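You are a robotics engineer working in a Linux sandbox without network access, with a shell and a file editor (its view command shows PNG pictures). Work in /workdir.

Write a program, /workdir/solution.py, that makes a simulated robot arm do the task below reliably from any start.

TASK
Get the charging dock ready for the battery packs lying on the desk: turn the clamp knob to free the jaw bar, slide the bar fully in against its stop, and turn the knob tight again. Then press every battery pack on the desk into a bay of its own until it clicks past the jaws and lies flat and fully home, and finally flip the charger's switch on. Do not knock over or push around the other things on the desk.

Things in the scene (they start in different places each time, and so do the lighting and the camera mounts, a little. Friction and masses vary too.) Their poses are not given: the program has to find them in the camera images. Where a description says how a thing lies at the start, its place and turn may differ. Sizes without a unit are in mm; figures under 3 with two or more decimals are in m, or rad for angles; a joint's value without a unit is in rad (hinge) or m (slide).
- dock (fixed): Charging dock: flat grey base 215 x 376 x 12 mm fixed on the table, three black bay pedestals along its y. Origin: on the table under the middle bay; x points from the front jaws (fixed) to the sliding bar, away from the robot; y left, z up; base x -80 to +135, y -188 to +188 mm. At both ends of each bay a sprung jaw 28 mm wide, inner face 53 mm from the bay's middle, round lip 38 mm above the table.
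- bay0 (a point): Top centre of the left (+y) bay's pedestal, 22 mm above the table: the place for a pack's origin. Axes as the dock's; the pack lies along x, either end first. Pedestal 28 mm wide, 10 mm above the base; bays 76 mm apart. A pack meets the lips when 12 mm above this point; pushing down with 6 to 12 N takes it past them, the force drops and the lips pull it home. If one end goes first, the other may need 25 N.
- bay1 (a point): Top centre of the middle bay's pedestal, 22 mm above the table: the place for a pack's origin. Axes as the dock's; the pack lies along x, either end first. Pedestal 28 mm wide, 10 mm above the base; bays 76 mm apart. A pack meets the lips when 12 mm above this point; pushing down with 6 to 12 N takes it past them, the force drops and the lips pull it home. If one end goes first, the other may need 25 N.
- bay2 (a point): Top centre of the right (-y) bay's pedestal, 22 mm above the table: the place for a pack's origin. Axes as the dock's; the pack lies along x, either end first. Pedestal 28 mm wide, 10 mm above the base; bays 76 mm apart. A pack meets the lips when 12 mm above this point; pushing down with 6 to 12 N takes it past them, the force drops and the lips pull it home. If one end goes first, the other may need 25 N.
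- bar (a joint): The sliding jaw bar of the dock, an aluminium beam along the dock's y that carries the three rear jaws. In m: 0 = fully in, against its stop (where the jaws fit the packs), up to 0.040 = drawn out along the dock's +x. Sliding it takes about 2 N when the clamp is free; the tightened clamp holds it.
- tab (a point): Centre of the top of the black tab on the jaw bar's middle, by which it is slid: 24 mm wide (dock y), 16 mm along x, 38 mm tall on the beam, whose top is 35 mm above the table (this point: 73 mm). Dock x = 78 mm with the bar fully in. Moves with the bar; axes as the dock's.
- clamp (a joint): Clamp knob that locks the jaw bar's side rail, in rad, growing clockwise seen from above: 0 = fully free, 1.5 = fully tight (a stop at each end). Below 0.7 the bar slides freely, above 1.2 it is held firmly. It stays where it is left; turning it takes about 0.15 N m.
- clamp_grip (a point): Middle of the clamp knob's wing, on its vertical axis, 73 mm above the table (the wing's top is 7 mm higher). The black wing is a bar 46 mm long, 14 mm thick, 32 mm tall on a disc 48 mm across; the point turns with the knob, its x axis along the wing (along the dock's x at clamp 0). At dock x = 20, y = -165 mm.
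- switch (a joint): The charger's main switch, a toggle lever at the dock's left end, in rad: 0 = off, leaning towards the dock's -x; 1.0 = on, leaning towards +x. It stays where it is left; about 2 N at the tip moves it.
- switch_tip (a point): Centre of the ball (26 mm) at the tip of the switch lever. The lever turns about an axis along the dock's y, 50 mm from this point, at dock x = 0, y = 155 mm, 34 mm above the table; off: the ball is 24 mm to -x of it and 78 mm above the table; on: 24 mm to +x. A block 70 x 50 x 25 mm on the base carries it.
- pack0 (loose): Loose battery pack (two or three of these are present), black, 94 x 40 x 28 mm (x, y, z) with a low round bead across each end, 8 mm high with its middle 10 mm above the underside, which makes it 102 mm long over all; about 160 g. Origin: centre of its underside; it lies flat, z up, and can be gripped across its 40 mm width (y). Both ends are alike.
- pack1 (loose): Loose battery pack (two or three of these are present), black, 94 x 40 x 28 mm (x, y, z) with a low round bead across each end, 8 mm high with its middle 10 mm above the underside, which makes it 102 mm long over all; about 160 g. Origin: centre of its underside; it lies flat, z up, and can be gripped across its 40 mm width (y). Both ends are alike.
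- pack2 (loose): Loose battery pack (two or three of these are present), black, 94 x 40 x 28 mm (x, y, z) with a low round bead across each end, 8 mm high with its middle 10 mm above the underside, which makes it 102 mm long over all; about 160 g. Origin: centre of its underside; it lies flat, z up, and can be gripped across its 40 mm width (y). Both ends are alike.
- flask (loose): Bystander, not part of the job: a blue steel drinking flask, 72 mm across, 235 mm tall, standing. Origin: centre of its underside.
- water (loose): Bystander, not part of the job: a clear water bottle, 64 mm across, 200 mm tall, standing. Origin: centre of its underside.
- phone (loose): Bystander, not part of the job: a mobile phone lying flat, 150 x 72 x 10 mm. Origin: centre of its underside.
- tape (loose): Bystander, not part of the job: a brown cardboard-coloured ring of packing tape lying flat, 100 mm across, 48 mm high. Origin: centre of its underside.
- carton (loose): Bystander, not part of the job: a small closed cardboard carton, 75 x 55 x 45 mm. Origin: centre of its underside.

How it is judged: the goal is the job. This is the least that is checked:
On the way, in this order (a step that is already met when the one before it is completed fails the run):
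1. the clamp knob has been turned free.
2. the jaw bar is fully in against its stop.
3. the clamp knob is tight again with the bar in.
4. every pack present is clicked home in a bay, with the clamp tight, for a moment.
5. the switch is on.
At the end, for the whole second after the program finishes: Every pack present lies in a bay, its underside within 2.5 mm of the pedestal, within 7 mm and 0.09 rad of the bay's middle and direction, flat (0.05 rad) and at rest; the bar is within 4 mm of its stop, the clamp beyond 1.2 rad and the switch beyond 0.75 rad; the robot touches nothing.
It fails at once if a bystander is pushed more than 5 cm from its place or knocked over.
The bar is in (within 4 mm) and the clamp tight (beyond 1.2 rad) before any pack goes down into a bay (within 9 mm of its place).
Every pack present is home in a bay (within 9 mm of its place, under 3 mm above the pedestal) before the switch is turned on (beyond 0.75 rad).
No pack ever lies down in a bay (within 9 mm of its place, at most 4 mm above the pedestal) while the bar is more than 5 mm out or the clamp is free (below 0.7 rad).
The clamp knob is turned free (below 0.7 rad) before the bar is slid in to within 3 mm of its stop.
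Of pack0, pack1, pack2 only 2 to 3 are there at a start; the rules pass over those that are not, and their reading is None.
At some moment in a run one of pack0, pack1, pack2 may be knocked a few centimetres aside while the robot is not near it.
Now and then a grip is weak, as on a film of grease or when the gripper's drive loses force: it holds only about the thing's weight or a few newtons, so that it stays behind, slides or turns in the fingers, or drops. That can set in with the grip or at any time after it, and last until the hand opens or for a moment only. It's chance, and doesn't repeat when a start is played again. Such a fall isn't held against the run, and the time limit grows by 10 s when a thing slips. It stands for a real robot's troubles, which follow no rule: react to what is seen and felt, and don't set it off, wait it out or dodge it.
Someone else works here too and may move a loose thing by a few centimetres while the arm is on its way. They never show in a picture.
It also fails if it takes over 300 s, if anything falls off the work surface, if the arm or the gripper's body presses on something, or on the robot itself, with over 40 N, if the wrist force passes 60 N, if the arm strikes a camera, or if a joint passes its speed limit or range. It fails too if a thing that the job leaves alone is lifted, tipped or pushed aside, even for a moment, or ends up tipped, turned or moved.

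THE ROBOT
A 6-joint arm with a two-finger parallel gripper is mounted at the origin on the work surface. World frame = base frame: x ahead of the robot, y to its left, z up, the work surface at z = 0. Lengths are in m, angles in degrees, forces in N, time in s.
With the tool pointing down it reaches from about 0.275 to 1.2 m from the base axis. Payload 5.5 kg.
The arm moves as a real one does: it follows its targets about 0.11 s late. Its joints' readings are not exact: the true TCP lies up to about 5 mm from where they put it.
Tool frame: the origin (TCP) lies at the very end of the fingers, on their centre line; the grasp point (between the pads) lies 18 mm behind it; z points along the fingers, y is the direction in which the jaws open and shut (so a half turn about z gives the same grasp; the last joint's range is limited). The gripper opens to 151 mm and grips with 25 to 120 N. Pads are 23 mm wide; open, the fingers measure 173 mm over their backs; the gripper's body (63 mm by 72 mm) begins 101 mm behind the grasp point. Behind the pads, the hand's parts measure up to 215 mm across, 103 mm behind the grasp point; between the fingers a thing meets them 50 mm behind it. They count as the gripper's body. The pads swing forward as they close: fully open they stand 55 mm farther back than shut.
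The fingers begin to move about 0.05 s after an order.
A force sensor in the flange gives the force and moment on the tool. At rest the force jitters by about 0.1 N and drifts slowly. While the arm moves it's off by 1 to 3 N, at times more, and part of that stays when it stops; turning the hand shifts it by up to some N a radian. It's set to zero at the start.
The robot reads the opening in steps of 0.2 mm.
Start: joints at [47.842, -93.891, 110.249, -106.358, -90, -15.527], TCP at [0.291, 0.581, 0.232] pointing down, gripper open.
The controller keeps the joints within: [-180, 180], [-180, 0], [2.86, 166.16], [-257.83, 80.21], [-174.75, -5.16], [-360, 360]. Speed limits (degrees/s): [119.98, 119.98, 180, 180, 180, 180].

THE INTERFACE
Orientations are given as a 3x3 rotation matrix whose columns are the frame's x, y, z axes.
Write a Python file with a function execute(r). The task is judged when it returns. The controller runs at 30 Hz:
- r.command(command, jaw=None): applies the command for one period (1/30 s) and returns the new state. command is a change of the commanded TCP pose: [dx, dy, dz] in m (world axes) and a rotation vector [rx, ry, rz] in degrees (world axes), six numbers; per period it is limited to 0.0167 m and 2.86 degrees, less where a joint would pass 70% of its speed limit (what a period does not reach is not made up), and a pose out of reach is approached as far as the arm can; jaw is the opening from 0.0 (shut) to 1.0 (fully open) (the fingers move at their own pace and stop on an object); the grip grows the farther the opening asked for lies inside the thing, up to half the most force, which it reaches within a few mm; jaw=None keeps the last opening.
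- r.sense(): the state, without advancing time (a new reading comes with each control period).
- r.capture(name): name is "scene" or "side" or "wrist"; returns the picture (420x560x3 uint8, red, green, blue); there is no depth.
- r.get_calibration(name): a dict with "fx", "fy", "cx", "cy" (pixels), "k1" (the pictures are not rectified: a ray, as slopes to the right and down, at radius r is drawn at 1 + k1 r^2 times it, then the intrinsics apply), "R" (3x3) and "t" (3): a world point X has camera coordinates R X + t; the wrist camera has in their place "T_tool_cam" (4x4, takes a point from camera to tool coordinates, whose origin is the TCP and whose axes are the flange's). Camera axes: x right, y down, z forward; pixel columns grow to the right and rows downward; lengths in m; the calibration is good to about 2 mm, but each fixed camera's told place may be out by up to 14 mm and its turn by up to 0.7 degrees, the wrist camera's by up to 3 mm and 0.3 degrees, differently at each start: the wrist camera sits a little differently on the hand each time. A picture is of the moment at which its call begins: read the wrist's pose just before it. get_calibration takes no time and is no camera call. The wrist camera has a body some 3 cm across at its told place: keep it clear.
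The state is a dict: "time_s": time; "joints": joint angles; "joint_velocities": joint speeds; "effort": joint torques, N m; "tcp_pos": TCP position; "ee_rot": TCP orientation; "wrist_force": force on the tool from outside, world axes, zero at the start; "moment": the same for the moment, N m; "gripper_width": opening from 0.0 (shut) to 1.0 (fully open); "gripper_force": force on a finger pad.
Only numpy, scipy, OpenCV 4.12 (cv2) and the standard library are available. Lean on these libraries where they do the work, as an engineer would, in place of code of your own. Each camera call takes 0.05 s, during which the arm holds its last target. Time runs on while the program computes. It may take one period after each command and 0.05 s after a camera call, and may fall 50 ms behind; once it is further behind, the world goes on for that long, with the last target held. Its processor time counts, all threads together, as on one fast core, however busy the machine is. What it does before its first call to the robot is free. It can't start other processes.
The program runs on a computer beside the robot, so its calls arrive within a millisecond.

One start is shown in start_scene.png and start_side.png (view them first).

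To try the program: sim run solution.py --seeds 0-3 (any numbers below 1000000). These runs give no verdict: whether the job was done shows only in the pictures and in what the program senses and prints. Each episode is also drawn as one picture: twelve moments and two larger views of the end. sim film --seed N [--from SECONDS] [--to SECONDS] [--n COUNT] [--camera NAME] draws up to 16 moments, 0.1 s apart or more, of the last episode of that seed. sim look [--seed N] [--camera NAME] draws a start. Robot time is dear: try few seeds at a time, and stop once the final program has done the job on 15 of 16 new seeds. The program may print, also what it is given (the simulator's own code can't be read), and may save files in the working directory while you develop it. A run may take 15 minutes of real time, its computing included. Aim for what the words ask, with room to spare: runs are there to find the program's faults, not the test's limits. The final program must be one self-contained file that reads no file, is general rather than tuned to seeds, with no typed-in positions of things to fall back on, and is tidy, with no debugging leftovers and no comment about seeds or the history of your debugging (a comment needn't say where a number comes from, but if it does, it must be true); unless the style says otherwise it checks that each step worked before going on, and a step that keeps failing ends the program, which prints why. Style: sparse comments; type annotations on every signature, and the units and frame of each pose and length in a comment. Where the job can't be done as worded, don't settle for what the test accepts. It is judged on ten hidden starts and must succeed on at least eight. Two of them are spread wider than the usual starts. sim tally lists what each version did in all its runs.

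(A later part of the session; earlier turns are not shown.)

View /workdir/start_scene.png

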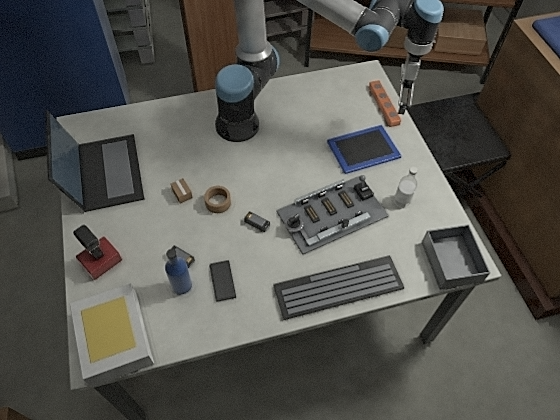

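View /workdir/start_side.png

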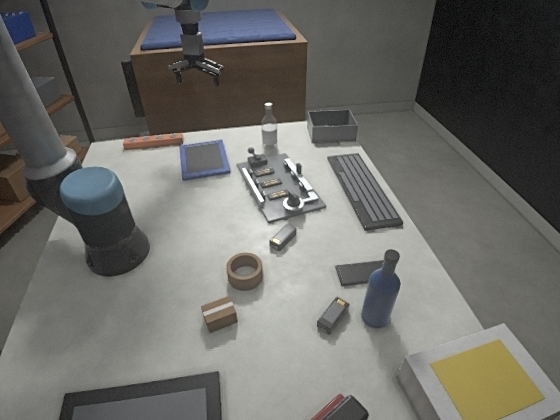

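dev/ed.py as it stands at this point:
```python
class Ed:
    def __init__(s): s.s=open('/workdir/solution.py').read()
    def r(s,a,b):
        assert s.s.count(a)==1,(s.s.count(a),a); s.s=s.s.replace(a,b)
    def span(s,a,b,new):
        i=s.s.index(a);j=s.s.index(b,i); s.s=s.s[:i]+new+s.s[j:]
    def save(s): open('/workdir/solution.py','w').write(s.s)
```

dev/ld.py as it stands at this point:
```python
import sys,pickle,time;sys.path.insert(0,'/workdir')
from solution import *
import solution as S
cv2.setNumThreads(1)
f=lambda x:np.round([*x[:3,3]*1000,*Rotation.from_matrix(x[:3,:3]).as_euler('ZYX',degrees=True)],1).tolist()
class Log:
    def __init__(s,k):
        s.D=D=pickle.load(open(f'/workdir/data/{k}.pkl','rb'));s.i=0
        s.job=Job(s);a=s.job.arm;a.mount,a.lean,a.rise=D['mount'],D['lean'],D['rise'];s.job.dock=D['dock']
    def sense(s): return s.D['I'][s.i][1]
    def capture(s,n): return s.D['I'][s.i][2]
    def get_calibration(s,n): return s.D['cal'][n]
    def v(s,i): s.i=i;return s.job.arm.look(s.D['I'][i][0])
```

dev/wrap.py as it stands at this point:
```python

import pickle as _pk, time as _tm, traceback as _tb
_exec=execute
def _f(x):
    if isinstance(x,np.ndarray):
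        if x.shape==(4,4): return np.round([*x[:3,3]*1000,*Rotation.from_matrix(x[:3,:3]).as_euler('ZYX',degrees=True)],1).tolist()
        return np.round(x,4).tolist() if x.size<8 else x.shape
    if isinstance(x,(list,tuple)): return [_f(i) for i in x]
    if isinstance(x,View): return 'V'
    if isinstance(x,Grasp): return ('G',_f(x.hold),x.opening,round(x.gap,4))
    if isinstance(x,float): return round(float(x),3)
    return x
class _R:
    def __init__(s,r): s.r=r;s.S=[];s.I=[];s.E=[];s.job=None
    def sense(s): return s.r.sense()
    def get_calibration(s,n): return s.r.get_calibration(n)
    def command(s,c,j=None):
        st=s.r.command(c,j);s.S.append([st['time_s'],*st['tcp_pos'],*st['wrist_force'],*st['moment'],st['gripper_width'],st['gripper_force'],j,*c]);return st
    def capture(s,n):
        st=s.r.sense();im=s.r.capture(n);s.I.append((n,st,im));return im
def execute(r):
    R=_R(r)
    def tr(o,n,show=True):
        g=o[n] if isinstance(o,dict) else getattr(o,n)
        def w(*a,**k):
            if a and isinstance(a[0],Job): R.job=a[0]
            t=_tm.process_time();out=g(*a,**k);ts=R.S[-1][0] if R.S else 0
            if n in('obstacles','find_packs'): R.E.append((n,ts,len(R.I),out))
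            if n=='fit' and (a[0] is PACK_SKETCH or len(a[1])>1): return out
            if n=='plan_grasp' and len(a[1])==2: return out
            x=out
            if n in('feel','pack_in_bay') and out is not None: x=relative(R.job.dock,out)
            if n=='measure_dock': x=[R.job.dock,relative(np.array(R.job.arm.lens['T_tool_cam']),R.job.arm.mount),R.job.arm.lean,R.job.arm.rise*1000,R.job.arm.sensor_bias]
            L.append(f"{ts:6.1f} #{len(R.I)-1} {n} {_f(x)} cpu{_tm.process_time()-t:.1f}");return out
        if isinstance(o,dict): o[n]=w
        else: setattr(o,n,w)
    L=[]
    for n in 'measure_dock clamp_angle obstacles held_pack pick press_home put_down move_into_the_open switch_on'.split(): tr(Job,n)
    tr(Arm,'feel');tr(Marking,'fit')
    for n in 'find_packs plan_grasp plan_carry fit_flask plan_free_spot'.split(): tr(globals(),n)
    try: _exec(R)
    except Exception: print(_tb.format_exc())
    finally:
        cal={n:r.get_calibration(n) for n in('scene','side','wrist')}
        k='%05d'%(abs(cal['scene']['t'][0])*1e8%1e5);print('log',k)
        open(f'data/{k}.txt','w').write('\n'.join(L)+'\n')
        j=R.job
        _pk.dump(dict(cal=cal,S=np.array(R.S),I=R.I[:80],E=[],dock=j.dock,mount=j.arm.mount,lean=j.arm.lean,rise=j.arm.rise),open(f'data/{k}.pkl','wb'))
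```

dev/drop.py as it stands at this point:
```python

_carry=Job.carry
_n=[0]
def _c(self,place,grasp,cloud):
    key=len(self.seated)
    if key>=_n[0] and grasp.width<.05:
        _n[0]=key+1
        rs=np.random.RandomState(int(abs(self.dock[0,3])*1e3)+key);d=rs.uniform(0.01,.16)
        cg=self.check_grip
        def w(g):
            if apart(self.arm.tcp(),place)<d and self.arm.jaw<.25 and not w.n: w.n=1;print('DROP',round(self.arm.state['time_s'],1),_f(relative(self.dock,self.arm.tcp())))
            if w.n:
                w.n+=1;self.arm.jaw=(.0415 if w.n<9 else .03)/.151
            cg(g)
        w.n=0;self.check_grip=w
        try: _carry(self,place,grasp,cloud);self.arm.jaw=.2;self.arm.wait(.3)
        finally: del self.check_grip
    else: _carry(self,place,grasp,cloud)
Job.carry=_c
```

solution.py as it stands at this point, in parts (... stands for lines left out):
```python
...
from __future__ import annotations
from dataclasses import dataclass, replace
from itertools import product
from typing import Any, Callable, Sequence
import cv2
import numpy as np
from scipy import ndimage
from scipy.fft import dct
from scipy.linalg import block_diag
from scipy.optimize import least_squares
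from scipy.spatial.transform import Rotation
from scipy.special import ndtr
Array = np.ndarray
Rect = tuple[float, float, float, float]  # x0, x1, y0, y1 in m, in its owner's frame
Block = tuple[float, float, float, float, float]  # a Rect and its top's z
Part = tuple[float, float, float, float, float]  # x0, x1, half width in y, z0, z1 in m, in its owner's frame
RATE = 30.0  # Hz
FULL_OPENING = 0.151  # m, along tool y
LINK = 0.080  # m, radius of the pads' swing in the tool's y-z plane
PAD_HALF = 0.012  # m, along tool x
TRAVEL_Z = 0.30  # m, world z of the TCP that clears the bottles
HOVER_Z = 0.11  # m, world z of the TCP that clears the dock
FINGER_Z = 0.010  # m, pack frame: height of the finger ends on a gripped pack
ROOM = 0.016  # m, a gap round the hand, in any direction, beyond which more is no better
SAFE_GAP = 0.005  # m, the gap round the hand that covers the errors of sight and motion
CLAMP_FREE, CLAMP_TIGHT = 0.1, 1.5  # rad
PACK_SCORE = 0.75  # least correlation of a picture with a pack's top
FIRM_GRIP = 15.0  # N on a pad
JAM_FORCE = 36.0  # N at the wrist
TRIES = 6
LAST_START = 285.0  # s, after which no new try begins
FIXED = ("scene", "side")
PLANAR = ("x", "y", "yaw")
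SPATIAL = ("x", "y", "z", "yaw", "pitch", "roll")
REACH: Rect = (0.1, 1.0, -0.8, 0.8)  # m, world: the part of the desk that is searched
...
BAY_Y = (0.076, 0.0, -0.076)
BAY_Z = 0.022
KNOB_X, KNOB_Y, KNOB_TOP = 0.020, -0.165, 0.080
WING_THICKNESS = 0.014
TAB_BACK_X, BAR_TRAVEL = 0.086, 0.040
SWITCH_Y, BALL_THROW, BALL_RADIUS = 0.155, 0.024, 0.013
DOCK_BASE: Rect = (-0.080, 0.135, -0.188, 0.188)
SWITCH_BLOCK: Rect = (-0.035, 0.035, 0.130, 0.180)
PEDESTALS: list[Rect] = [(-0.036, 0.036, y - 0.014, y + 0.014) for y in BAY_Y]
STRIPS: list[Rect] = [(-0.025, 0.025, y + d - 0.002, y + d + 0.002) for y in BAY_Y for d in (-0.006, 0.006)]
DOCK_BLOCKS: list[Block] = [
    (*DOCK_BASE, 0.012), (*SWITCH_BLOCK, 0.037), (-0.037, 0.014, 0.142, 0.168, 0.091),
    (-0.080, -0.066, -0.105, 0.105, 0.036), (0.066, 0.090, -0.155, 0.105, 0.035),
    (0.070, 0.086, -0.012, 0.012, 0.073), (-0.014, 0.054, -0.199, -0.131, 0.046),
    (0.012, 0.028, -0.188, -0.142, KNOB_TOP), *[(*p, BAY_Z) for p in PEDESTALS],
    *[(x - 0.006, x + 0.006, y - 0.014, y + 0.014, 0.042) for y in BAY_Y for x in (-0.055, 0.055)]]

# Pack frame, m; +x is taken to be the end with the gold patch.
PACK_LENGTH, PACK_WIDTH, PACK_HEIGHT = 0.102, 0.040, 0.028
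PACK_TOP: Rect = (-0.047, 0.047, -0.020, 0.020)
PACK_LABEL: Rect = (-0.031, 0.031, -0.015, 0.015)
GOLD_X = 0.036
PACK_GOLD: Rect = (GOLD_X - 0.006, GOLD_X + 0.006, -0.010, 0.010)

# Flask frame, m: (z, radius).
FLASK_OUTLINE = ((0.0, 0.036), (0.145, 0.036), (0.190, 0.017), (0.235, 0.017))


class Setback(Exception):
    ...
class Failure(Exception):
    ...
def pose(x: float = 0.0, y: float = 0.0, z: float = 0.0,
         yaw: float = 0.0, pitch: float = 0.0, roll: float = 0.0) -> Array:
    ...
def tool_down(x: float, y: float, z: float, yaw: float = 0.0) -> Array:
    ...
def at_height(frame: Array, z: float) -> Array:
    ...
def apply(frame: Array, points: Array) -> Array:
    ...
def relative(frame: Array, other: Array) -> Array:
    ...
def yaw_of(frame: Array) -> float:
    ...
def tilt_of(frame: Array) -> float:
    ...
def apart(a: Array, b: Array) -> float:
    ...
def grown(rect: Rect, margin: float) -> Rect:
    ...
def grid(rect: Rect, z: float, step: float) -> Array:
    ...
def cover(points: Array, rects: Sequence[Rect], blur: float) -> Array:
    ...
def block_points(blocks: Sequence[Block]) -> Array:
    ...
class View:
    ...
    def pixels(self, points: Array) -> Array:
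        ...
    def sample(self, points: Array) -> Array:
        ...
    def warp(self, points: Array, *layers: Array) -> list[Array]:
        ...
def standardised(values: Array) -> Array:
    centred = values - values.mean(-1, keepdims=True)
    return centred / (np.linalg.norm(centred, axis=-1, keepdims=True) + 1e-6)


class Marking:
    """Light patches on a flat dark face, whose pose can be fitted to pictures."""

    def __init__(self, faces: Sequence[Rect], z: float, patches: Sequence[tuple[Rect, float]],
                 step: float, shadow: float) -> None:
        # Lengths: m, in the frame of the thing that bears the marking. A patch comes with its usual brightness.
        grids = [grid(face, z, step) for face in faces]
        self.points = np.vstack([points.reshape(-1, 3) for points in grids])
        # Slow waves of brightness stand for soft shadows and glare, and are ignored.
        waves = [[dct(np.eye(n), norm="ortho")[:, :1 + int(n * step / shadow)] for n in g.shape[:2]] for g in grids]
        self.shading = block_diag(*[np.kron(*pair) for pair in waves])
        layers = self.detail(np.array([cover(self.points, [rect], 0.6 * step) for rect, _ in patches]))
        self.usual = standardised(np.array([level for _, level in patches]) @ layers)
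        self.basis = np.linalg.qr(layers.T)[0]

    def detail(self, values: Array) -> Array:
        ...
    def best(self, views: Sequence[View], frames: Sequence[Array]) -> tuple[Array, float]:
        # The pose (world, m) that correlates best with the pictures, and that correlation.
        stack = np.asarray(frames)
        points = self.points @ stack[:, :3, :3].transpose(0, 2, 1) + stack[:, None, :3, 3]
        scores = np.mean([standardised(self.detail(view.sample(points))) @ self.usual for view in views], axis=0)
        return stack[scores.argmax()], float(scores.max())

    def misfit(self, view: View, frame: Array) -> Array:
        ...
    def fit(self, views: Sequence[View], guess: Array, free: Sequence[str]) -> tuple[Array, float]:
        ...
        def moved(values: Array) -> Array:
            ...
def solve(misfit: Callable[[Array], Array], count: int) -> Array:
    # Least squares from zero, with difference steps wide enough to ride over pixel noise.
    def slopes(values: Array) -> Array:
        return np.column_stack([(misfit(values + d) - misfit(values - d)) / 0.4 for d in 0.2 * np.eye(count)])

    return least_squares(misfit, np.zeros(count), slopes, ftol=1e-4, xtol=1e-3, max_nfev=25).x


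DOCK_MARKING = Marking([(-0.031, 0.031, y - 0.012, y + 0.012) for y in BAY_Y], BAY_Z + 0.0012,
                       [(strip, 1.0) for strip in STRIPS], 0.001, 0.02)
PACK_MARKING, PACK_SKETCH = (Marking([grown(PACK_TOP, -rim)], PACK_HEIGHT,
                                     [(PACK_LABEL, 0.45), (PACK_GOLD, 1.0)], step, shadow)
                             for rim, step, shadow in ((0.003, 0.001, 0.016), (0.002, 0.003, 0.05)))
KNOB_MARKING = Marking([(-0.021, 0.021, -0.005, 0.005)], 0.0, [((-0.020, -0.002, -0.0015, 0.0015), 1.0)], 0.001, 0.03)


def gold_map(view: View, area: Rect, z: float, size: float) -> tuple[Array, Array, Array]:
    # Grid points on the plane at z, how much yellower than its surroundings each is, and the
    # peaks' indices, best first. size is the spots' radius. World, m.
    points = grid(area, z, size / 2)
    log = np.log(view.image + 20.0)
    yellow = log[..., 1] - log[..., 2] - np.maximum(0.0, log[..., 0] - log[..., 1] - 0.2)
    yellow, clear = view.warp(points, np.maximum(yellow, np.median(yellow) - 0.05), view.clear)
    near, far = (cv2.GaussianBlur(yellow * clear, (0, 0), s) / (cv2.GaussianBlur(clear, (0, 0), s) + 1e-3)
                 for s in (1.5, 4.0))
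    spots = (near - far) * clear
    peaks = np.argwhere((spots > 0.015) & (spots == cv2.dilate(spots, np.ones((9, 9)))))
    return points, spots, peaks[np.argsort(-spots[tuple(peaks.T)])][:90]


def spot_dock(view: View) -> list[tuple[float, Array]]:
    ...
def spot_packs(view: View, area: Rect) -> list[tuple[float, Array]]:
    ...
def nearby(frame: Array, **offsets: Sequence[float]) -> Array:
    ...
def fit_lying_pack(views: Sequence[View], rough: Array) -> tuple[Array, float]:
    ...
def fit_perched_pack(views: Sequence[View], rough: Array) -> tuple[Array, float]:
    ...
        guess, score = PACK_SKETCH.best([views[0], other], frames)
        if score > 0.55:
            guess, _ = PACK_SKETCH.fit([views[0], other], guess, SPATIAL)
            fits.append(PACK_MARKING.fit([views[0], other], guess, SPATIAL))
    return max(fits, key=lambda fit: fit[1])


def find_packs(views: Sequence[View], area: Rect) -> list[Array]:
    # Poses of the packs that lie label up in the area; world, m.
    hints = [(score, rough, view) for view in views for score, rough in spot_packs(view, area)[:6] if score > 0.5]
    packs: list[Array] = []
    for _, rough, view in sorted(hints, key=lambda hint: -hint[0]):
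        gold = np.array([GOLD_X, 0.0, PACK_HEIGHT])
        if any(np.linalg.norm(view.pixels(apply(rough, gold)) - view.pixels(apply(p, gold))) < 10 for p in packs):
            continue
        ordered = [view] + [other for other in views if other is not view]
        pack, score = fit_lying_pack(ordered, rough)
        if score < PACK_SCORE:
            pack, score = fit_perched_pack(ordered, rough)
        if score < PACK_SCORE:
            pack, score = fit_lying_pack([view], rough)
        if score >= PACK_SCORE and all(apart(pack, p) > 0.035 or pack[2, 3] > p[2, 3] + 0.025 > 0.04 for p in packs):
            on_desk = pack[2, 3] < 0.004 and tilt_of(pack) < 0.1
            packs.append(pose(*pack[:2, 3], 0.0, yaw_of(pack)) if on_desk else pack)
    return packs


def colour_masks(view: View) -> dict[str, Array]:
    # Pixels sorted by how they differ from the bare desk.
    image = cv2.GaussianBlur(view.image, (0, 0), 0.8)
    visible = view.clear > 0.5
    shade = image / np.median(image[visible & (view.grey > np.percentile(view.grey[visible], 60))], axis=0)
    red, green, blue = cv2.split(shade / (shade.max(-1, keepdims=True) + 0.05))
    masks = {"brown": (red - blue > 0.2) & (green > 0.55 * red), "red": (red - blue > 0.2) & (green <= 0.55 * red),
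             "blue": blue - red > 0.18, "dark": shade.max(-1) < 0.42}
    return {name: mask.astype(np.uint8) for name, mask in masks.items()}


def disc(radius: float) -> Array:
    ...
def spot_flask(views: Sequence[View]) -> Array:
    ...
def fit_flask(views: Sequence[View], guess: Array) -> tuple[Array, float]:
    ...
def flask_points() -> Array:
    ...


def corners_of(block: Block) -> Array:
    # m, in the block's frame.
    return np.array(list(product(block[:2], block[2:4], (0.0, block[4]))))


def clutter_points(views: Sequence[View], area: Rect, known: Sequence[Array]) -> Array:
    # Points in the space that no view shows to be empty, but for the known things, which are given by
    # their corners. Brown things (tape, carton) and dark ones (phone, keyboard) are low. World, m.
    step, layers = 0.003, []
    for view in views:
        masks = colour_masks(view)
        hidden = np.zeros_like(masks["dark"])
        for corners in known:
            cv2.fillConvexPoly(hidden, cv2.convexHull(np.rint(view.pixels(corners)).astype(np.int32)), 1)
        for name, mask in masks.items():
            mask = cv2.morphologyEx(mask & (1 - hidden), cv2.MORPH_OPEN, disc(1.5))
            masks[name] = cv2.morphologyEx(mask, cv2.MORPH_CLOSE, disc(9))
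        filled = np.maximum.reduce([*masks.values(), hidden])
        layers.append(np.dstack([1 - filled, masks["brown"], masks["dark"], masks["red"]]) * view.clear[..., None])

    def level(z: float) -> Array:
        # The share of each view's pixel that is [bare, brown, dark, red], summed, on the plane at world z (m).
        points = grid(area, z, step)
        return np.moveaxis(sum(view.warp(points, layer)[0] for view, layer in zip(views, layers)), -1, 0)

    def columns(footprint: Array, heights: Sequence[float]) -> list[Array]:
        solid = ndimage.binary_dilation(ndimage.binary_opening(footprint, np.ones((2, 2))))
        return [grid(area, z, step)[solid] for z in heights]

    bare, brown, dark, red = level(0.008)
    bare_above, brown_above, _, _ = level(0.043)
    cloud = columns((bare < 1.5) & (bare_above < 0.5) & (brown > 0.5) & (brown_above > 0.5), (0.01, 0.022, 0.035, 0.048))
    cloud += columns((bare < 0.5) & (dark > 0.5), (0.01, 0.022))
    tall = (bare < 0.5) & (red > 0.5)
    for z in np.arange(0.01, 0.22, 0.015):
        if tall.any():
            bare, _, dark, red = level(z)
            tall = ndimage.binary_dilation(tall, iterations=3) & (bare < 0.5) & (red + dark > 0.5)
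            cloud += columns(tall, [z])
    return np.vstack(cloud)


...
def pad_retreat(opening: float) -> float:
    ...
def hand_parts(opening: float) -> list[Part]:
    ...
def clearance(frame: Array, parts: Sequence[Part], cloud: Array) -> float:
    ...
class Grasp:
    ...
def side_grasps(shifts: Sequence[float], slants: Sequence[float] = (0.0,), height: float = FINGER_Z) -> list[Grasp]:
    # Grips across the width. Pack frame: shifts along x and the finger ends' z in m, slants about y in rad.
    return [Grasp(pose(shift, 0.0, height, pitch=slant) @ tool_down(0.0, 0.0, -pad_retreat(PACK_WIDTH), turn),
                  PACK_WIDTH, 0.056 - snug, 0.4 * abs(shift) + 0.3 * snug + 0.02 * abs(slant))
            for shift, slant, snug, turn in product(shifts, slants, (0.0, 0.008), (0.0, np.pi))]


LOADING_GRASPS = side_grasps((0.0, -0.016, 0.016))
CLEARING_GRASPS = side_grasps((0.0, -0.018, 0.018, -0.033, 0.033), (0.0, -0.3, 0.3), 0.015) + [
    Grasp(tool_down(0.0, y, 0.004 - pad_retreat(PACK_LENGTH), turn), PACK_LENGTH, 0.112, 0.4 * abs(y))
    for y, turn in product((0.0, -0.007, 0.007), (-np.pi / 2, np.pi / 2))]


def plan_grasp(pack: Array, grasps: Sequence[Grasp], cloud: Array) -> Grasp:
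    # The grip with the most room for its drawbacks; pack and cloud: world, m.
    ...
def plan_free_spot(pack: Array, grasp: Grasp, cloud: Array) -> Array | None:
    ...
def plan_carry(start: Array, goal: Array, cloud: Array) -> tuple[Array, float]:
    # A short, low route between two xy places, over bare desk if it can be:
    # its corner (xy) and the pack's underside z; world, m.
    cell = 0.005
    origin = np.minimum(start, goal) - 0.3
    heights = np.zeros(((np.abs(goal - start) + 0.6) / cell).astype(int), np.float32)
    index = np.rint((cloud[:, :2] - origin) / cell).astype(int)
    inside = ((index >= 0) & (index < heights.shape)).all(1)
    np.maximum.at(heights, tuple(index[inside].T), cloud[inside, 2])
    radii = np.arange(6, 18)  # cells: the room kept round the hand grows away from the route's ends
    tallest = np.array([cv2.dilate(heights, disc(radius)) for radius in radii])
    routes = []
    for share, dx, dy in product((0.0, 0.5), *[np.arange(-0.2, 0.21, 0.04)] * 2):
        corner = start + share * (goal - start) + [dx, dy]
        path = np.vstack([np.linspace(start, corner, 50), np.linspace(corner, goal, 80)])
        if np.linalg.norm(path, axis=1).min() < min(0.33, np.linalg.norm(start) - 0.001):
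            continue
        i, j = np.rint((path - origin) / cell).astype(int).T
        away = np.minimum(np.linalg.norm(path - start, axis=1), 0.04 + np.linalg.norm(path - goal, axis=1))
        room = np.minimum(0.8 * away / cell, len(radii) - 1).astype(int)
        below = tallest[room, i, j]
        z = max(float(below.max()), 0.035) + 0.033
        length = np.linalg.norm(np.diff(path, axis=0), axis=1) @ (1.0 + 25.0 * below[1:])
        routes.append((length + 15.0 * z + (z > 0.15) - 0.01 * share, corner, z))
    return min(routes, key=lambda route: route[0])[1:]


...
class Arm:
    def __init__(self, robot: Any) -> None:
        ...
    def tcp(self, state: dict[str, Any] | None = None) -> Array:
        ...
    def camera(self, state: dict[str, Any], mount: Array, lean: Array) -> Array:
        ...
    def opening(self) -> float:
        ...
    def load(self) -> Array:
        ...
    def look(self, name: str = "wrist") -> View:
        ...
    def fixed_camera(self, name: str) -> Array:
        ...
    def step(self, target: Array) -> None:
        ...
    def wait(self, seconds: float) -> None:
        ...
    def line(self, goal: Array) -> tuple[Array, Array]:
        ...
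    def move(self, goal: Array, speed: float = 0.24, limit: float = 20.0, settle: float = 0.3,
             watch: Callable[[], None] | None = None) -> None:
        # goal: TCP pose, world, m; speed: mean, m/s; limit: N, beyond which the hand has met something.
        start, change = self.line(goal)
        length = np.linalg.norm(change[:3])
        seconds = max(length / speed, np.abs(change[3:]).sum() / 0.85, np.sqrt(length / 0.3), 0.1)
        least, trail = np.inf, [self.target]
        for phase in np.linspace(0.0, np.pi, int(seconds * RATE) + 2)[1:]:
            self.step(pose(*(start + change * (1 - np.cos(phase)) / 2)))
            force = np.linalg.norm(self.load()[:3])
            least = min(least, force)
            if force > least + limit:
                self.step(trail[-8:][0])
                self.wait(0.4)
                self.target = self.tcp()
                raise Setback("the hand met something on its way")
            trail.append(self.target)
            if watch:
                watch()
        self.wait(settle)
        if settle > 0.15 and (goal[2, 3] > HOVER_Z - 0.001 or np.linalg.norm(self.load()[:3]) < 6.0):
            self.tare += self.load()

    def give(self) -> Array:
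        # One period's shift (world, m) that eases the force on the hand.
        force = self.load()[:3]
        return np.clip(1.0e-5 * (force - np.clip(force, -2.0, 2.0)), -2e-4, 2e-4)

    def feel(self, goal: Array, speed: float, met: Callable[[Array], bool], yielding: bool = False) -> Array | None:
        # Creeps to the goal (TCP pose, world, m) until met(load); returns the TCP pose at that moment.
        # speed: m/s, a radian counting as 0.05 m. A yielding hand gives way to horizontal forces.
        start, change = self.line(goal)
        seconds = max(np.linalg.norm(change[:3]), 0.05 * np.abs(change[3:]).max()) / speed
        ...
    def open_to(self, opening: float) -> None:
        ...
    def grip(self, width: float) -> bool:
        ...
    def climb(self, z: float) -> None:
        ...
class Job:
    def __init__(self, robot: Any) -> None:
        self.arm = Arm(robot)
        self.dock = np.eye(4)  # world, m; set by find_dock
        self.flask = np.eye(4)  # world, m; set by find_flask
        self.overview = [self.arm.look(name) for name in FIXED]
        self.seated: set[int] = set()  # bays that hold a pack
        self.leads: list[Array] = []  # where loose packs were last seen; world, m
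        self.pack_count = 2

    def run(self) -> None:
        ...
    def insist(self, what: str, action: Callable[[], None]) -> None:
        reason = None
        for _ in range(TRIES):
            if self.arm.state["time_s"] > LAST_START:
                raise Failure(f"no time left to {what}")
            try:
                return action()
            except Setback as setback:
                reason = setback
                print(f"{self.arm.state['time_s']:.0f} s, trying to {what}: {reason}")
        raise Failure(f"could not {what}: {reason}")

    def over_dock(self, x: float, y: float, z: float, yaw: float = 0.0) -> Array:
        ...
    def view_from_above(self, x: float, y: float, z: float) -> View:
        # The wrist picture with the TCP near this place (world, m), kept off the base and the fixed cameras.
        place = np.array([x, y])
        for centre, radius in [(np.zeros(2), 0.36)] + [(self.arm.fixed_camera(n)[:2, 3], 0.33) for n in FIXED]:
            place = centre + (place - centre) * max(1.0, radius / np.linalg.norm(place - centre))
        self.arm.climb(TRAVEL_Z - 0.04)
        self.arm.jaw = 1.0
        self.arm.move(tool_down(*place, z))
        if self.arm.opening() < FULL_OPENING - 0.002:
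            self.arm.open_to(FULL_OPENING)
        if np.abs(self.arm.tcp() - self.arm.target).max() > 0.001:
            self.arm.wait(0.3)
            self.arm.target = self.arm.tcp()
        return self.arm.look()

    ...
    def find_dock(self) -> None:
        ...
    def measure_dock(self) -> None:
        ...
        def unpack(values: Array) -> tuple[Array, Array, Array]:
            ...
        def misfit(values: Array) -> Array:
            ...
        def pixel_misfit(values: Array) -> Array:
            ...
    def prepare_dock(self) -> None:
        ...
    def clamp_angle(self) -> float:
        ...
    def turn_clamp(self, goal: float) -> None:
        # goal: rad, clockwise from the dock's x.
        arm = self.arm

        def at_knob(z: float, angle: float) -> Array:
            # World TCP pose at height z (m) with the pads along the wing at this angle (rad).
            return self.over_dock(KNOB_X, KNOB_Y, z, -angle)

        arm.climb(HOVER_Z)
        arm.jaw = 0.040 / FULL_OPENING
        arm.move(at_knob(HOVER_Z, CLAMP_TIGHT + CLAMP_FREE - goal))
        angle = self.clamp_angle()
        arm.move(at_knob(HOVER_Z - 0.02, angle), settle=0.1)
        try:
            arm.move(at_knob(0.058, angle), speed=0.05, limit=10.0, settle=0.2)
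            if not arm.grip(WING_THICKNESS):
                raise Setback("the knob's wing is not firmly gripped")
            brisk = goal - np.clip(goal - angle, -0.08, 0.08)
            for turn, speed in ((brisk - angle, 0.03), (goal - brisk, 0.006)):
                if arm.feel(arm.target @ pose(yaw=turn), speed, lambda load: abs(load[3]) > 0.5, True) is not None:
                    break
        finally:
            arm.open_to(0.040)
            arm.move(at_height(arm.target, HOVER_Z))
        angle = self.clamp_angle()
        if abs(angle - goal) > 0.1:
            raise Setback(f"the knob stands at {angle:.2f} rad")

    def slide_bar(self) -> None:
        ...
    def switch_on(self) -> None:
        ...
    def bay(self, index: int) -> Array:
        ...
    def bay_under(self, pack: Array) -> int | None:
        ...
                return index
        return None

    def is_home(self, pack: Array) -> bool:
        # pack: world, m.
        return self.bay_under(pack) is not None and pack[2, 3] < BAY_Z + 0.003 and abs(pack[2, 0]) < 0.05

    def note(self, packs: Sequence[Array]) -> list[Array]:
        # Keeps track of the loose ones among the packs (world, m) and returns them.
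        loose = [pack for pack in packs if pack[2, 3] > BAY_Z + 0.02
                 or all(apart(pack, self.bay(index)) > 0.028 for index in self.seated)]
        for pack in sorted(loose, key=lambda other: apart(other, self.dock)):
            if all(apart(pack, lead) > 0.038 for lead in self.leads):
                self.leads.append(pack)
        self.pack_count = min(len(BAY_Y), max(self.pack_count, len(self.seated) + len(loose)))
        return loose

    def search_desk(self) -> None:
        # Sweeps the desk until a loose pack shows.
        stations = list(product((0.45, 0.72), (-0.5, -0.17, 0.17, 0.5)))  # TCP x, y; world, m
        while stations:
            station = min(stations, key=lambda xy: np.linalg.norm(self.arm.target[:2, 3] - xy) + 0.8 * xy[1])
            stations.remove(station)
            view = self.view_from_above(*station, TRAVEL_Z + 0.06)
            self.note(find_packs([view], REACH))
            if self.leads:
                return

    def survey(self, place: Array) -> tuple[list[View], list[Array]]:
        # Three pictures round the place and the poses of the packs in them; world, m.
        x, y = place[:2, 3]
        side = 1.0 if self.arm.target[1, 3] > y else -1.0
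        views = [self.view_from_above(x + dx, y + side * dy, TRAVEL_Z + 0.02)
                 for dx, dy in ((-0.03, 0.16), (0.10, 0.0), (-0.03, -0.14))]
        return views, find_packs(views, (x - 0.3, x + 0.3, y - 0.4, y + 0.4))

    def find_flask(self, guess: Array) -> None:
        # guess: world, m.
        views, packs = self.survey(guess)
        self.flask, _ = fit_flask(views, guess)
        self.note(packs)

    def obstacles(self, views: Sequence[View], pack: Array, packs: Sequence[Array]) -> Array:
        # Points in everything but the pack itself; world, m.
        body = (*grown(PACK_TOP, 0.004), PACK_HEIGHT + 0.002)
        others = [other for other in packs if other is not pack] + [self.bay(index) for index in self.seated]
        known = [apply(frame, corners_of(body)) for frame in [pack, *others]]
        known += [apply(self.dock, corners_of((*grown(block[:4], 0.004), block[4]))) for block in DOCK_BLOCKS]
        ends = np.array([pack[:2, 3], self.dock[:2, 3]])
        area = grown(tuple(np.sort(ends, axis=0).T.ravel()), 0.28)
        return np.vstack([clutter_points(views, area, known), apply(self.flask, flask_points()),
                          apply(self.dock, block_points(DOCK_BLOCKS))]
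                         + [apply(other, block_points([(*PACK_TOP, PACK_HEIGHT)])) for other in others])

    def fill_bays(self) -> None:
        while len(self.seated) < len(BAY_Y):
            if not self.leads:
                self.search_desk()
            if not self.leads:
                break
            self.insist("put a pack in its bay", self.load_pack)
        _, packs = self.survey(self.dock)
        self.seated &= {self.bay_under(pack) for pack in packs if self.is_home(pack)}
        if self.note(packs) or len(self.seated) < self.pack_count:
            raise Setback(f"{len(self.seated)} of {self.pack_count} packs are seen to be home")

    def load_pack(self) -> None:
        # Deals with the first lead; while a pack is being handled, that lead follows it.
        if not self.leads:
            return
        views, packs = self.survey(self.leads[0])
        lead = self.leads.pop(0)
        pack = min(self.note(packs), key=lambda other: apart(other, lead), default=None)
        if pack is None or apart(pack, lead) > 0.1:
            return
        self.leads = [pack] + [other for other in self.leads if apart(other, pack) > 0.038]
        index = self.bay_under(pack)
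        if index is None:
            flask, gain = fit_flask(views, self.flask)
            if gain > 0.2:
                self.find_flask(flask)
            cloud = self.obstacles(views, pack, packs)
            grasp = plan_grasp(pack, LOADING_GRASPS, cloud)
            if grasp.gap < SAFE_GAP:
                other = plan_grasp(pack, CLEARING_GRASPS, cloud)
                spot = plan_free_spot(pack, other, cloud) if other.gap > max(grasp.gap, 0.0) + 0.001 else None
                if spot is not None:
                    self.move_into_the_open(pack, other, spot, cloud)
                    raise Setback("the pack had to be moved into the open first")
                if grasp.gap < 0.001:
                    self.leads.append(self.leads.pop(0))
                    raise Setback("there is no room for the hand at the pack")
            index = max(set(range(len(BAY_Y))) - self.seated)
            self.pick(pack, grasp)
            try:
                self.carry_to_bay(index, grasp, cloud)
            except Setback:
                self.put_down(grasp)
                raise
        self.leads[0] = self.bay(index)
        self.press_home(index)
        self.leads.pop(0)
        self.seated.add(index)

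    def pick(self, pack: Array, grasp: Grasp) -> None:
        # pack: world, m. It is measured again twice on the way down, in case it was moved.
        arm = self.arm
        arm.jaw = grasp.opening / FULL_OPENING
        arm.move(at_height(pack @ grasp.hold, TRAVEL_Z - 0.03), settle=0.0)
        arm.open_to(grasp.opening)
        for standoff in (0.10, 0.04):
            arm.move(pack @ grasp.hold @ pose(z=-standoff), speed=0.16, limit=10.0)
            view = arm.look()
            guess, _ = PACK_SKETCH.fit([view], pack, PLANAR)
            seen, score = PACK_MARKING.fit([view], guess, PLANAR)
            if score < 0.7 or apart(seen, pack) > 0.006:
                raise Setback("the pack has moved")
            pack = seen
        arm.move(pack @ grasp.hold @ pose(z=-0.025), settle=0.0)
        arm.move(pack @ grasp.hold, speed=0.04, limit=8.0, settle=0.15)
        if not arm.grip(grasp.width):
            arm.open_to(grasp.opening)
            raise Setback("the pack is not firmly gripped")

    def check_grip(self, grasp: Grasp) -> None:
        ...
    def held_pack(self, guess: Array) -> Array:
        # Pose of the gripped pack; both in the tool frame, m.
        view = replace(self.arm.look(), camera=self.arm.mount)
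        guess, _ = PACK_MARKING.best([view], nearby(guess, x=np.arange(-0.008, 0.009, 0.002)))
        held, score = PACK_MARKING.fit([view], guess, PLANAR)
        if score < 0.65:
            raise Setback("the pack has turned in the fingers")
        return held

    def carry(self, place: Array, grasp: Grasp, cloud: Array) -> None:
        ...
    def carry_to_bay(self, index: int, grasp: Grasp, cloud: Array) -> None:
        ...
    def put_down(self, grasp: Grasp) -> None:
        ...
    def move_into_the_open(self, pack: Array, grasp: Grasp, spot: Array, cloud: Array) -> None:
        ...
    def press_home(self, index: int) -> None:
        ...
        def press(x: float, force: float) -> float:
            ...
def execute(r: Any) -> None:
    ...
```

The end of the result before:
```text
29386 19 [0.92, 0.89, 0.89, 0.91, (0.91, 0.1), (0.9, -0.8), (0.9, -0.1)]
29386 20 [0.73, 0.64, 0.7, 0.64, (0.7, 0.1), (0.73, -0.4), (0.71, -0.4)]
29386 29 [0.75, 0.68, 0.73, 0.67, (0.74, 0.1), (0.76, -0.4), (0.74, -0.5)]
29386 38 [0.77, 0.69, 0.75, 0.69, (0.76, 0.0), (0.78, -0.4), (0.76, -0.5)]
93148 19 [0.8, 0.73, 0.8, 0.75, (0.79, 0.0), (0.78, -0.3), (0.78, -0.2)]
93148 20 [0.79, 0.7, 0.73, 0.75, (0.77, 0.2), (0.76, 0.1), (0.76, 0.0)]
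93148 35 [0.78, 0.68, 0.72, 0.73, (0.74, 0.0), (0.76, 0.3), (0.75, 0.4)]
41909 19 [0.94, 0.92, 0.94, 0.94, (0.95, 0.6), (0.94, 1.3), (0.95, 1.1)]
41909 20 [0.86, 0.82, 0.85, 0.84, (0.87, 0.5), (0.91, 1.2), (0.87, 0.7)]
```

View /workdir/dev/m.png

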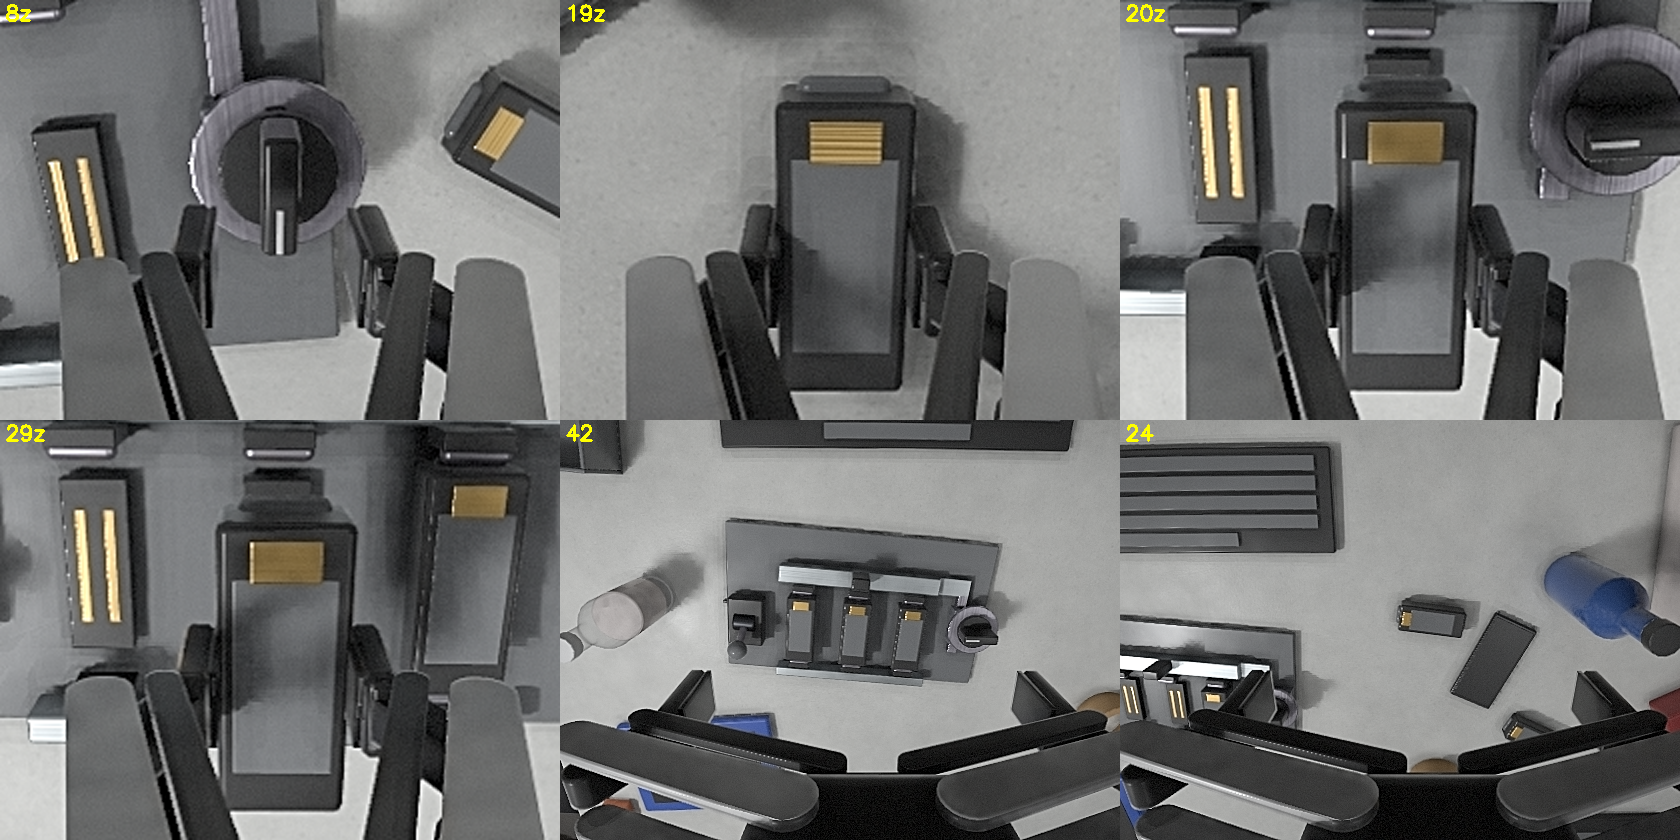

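```bash
cd /workdir/dev; python3 - <<'E'
from ed import Ed
e=Ed()
e.span("    def __init__(self, faces","        grids = ",'''    def __init__(self, faces: Sequence[Rect], z: float, patches: Sequence[Rect], looks: Sequence[Sequence[float]],
                 step: float, shadow: float) -> None:
        # Lengths: m, in the frame of the thing that bears the marking. A look gives each patch's brightness.
''')
e.r("for rect, _ in patches]))","for rect in patches]))")
e.r("self.usual = standardised(np.array([level for _, level in patches]) @ layers)","self.looks = standardised(np.array(looks) @ layers).T")
e.r("np.mean([standardised(self.detail(view.sample(points))) @ self.usual for view in views], axis=0)","np.mean([(standardised(self.detail(view.sample(points))) @ self.looks).max(1) for view in views], 0)")
e.span("DOCK_MARKING = ","def gold_map",'''DOCK_MARKING = Marking([(-0.031, 0.031, y - 0.012, y + 0.012) for y in BAY_Y], BAY_Z + 0.0012,
                       STRIPS, [[1.0] * len(STRIPS)], 0.001, 0.02)
PACK_MARKING, PACK_SKETCH = (Marking([grown(PACK_TOP, -rim)], PACK_HEIGHT, [PACK_LABEL, PACK_GOLD],
                                     [(0.2, 1.0), (0.5, 1.0), (1.2, 1.0)], step, shadow)
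                             for rim, step, shadow in ((0.003, 0.001, 0.016), (0.002, 0.003, 0.05)))
KNOB_MARKING = Marking([(-0.021, 0.021, -0.004, 0.004)], 0.0, [(-0.020, -0.002, -0.0015, 0.0015)], [[1.0]], 0.001, 0.03)


''')
e.r("PACK_LABEL: Rect = (-0.031, 0.031,","PACK_LABEL: Rect = (-0.031, 0.0305,")
e.r("GOLD_X = 0.036","GOLD_X = 0.0365")
e.span("def find_packs(","def colour_masks",'''def find_packs(views: Sequence[View], area: Rect) -> tuple[list[Array], list[Array]]:
    # Poses (world, m) of the packs that lie label up in the area: those that two views agree on, and the rest.
    hints = [(score, rough, view) for view in views for score, rough in spot_packs(view, area)[:5] if score > 0.45]
    gold = np.array([GOLD_X, 0.0, PACK_HEIGHT])
    sure: list[Array] = []
    unsure: list[Array] = []
    for fit, alone in ((fit_lying_pack, False), (fit_perched_pack, False), (fit_lying_pack, True)):
        for hint, rough, view in sorted(hints, key=lambda entry: -entry[0]):
            ordered = [view] + [other for other in views if other is not view and not alone]
            pixel = view.pixels(apply(rough, gold))
            if any(np.linalg.norm(pixel - view.pixels(apply(other, gold))) < 10 for other in sure + unsure):
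                continue
            if fit is fit_perched_pack and hint < 0.52:
                continue
            pack, score = fit(ordered, rough)
            if score > PACK_SCORE and all(apart(pack, other) > 0.035 or (
                    not alone and abs(pack[2, 3] - other[2, 3]) > 0.024) for other in sure + unsure):
                on_desk = pack[2, 3] < 0.004 and tilt_of(pack) < 0.12
                (sure if len(ordered) > 1 else unsure).append(pose(*pack[:2, 3], 0.0, yaw_of(pack)) if on_desk else pack)
    return sure, unsure


''')
# bookkeeping
e.r('''    def note(self, packs: Sequence[Array]) -> list[Array]:
        # Keeps track of the loose ones among the packs (world, m) and returns them.
        loose = [pack for pack in packs if pack[2, 3] > BAY_Z + 0.02
                 or all(apart(pack, self.bay(index)) > 0.028 for index in self.seated)]
        for pack in sorted(loose, key''','''    def loose(self, packs: Sequence[Array]) -> list[Array]:
        # The packs (world, m) other than those that have been seated.
        return [pack for pack in packs if pack[2, 3] > BAY_Z + 0.02
                or all(apart(pack, self.bay(index)) > 0.028 for index in self.seated)]

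    def note(self, sure: list[Array], unsure: list[Array]) -> list[Array]:
        # Keeps track of the packs just seen (world, m) and returns them all.
        for pack in sorted(self.loose(sure + unsure), key''')
e.r("len(self.seated) + len(loose)))\n        return loose","len(self.seated) + len(self.loose(sure))))\n        return sure + unsure")
e.r("self.note(find_packs([view], REACH))","self.note(*find_packs([view], REACH))")
e.r("return views, find_packs(views, (x - 0.3, x + 0.3, y - 0.4, y + 0.4))","return views, self.note(*find_packs(views, (x - 0.3, x + 0.3, y - 0.4, y + 0.4)))")
e.r('''        views, packs = self.survey(guess)
        self.flask, _ = fit_flask(views, guess)
        self.note(packs)
''','''        views, _ = self.survey(guess)
        self.flask, _ = fit_flask(views, guess)
''')
e.r('''        if self.note(packs) or len(self.seated) < self.pack_count:
''','''        self.leads = self.loose(packs)
        if len(self.seated) < self.pack_count:
''')
e.r('''        views, packs = self.survey(self.leads[0])
        lead = self.leads.pop(0)
        pack = min(self.note(packs), key=lambda other: apart(other, lead), default=None)
        if pack is None or apart(pack, lead) > 0.1:
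            return
''','''        views, packs = self.survey(self.leads[0])
        lead = self.leads.pop(0)
        pack = min(self.loose(packs), key=lambda other: apart(other, lead), default=None)
        if pack is None or apart(pack, lead) > 0.1:
            self.false_leads.append(lead)
            return
''')
e.r("        self.pack_count = 2\n","        self.false_leads: list[Array] = []  # where a closer look showed no pack; world, m\n        self.pack_count = 2\n        self.retry = 0  # earlier tries of the step in hand\n")
e.r('''            self.note(*find_packs([view], REACH))
''','''            _, seen = find_packs([view], REACH)
            self.note([], [pack for pack in seen if sum(apart(pack, old) < 0.03 for old in self.false_leads) < 2])
''')
e.r("        for _ in range(TRIES):\n            if self.arm.state","        for retry in range(TRIES):\n            self.retry = retry\n            if self.arm.state")
e.r("self.view_from_above(x + dx, y + side * dy, TRAVEL_Z + 0.02)","self.view_from_above(x + dx + 0.015 * (self.retry % 3), y + side * dy, TRAVEL_Z + 0.02)")
e.r("        arm.move(at_knob(HOVER_Z, CLAMP_TIGHT + CLAMP_FREE - goal))","        arm.move(at_knob(HOVER_Z, CLAMP_TIGHT + CLAMP_FREE - goal) @ pose(x=-0.012 * self.retry))")
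e.r("        arm.move(at_knob(HOVER_Z - 0.02, angle), settle=0.1)","        if self.retry and abs(angle - goal) < 0.1:\n            return\n        arm.move(at_knob(HOVER_Z - 0.02, angle), settle=0.1)")
e.r("pack[2, 3] < BAY_Z + 0.003 and abs(pack[2, 0]) < 0.05","pack[2, 3] < BAY_Z + 0.005 and abs(pack[2, 0]) < 0.08")
e.r("if score < 0.7 or apart(seen, pack)","if score < 0.62 or apart(seen, pack)")
e.r("        if score < 0.65:\n","        if score < 0.6:\n")
e.r("speed=0.04, limit=8.0","speed=0.03, limit=8.0")
e.r("min(0.33, np.linalg.norm(start) - 0.001)","min(0.33, np.linalg.norm(start), np.linalg.norm(goal)) - 0.001")
# fallback heights
e.r("known: Sequence[Array]) -> Array:\n    # Points in the space","known: Sequence[Array], wary: bool) -> Array:\n    # Points in the space")
e.r("are low. World, m.\n","are low. Unless wary,\n    # dark and red things get the least height that they can have. World, m.\n")
e.r("(dark > 0.5), (0.01, 0.022))","(dark > 0.5), (0.01, 0.022) if wary else (0.01,))")
e.r("np.arange(0.01, 0.22, 0.015)","np.arange(0.01, 0.22 if wary else 0.06, 0.015)")
e.r("packs: Sequence[Array]) -> Array:\n        # Points in everything","packs: Sequence[Array], wary: bool) -> Array:\n        # Points in everything")
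e.r("clutter_points(views, area, known),","clutter_points(views, area, known, wary),")
e.span("            cloud = self.obstacles(views, pack, packs)","            index = max(set(",'''            grasp, cloud = self.make_room(views, pack, packs)
''')
e.r("    def pick(",'''    def make_room(self, views: Sequence[View], pack: Array, packs: Sequence[Array]) -> tuple[Grasp, Array]:
        # A grip for loading the pack, and the obstacles; world, m. A hemmed-in pack is moved, to be tried again.
        for wary, grasps in ((True, LOADING_GRASPS), (False, SHALLOW_GRASPS)):
            cloud = self.obstacles(views, pack, packs, wary)
            grasp = plan_grasp(pack, grasps, cloud)
            if grasp.gap < SAFE_GAP:
                other = plan_grasp(pack, CLEARING_GRASPS, cloud)
                spot = plan_free_spot(pack, other, cloud) if other.gap > max(grasp.gap, 0.0) + 0.001 else None
                if spot is not None:
                    self.move_into_the_open(pack, other, spot, cloud)
                    raise Setback("the pack had to be moved into the open first")
            if grasp.gap > 0.001:
                return grasp, cloud
        self.leads.append(self.leads.pop(0))
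        raise Setback("there is no room for the hand at the pack")

    def pick(''')
e.r("CLEARING_GRASPS = ","SHALLOW_GRASPS = side_grasps((0.0, -0.016, 0.016), height=0.016)\nCLEARING_GRASPS = ")
# resync
e.r('''        if np.abs(self.arm.tcp() - self.arm.target).max() > 0.001:
            self.arm.wait(0.3)
            self.arm.target = self.arm.tcp()
''','')
e.r('''            self.tare += self.load()

    def give''','''            self.tare += self.load()
            if np.abs(self.tcp() - self.target).max() > 0.003:
                self.catch_up(goal)

    def catch_up(self, goal: Array) -> None:
        # Makes up what the controller's limits took off a move to the goal (TCP pose, world, m).
        self.wait(0.3)
        self.target = self.tcp()
        self.move(goal, speed=0.1, settle=0.0)
        self.wait(0.3)

    def give''')
e.save()
s=open('wrap.py').read()
s=s.replace("tr(Arm,'feel')","tr(Arm,'catch_up');tr(Arm,'feel')");open('wrap.py','w').write(s)
s=open('drop.py').read().replace("rs.uniform(0.01,.16)","rs.uniform(0.01,.22)").replace("key>=_n[0] and","key>=_n[0] and key<2 and");open('drop.py','w').write(s)
E
OPENBLAS_NUM_THREADS=1 python3 - <<'E'
from ld import *
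for k in '29386 93148 41909 59832 22496'.split():
    L=Log(k);print(k,[round(KNOB_MARKING.fit([L.v(i)],KNOB_MARKING.best([L.v(i)],nearby(L.job.dock@pose(.02,-.165,.08),yaw=np.radians(np.arange(0,360,3))))[0],PLANAR)[1],2) for i in (7,8,9,10)])
    for l in open(f'../data/{k}.txt'):
        if 'find_packs' in l:
            n=int(l.split()[1][1:])
            if L.D['I'][n][1]['tcp_pos'][2]>.34: continue
            t=time.time();a,b=find_packs([L.v(i) for i in (n-2,n-1,n)],REACH);print(' ',n,[[int(x) for x in f(p)] for p in a],'|',[[int(x) for x in f(p)[:2]] for p in b],round(time.time()-t,1))
E
```

```text
29386 [0.92, 0.9, 0.89, 0.91]
  13 [[666, -164, 0, 84, 0, 0]] | [[475, -363], [510, -71]] 5.5
  16 [[513, -70, 0, 53, 0, 0], [477, -363, 0, 63, 0, 0]] | [[666, -162]] 6.2
  25 [[679, -187, 0, 83, 0, 0], [480, -358, 7, 62, -6, 0], [527, 139, 22, -5, 0, -1]] | [] 3.5
  34 [[475, -361, 0, 63, 0, 0]] | [[525, 157]] 4.0
  43 [[543, 291, 21, -4, -2, -1], [529, 139, 22, -3, 0, 0], [536, 214, 21, -4, 0, -2]] | [] 4.7
93148 [0.87, 0.84, 0.82, 0.88]
  13 [[447, -57, 0, -68, 0, 0]] | [[450, -278]] 5.8
  16 [[445, -58, 0, -68, 0, 0], [449, -279, 0, -107, 0, 0]] | [] 3.6
  25 [[450, -278, 0, -107, 0, 0], [601, 64, 29, -4, -6, -2]] | [] 4.8
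  30 [[480, -261, 0, -107, 0, 0], [598, 69, 23, 0, -1, -1]] | [] 4.2
  47 [[597, 70, 20, 1, 0, 0], [596, 147, 20, -178, 0, 0]] | [] 1.3
41909 [0.89, 0.81, 0.79, 0.88]
  13 [[490, -258, 0, -162, 0, 0], [471, -177, 0, -152, 0, 0], [454, -390, 0, -143, 0, 0]] | [] 2.7
  16 [[488, -259, 0, -162, 0, 0], [471, -177, 0, -152, 0, 0], [454, -391, 0, -142, 0, 0]] | [] 6.9
  25 [[453, -391, 0, -143, 0, 0], [498, -246, 0, -162, 0, 0], [562, 31, 23, -174, 0, 0]] | [] 7.7
  34 [[455, -392, 0, -143, 0, 0]] | [[564, 42], [556, 121]] 5.0
  43 [[552, 109, 20, -174, 0, -3], [560, 32, 21, -174, 0, -1], [544, 183, 21, -173, 0, -1]] | [] 3.9
59832 [0.84, 0.83, 0.81, 0.8]
  13 [[619, -243, 0, -142, 0, 0]] | [[418, -315], [469, -509]] 2.7
  16 [[419, -315, 0, 37, 0, 0], [618, -242, 0, -142, 0, 0]] | [[470, -509]] 3.0
  25 [[417, -314, 0, 37, 0, 0], [470, -508, 0, 31, 0, 0], [556, 43, 24, -170, 0, 1]] | [] 6.9
  32 [[543, 119, 32, 10, 0, 0], [558, 45, 20, -169, 0, 0]] | [] 2.6
  36 [[470, -509, 0, 31, 0, 0]] | [] 3.2
  45 [[545, 119, 20, 10, 0, 0], [558, 44, 20, -169, 0, 0], [531, 194, 20, 9, -1, 0]] | [] 3.3
22496 [0.91, 0.86, 0.87, 0.89]
  13 [[459, -494, 0, -46, 0, 0], [623, -246, 0, 177, 0, 0], [519, -369, 0, -152, 0, 0]] | [] 4.2
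  16 [[622, -246, 0, 177, 0, 0], [519, -369, 0, -152, 0, 0], [459, -493, 0, -48, 0, 0]] | [] 2.8
  25 [[411, -490, 0, -47, 0, 0], [518, -369, 0, -152, 0, 0], [560, 4, 26, 168, 1, 5]] | [] 3.2
  34 [[410, -490, 0, -47, 0, 0]] | [[560, 25]] 4.0
  40 [[410, -490, 0, -47, 0, 0]] | [] 6.4
  49 [[590, 157, 20, -11, 0, -1], [561, 8, 21, 168, 0, 0], [576, 82, 21, 168, 0, 1]] | [] 4.4
```

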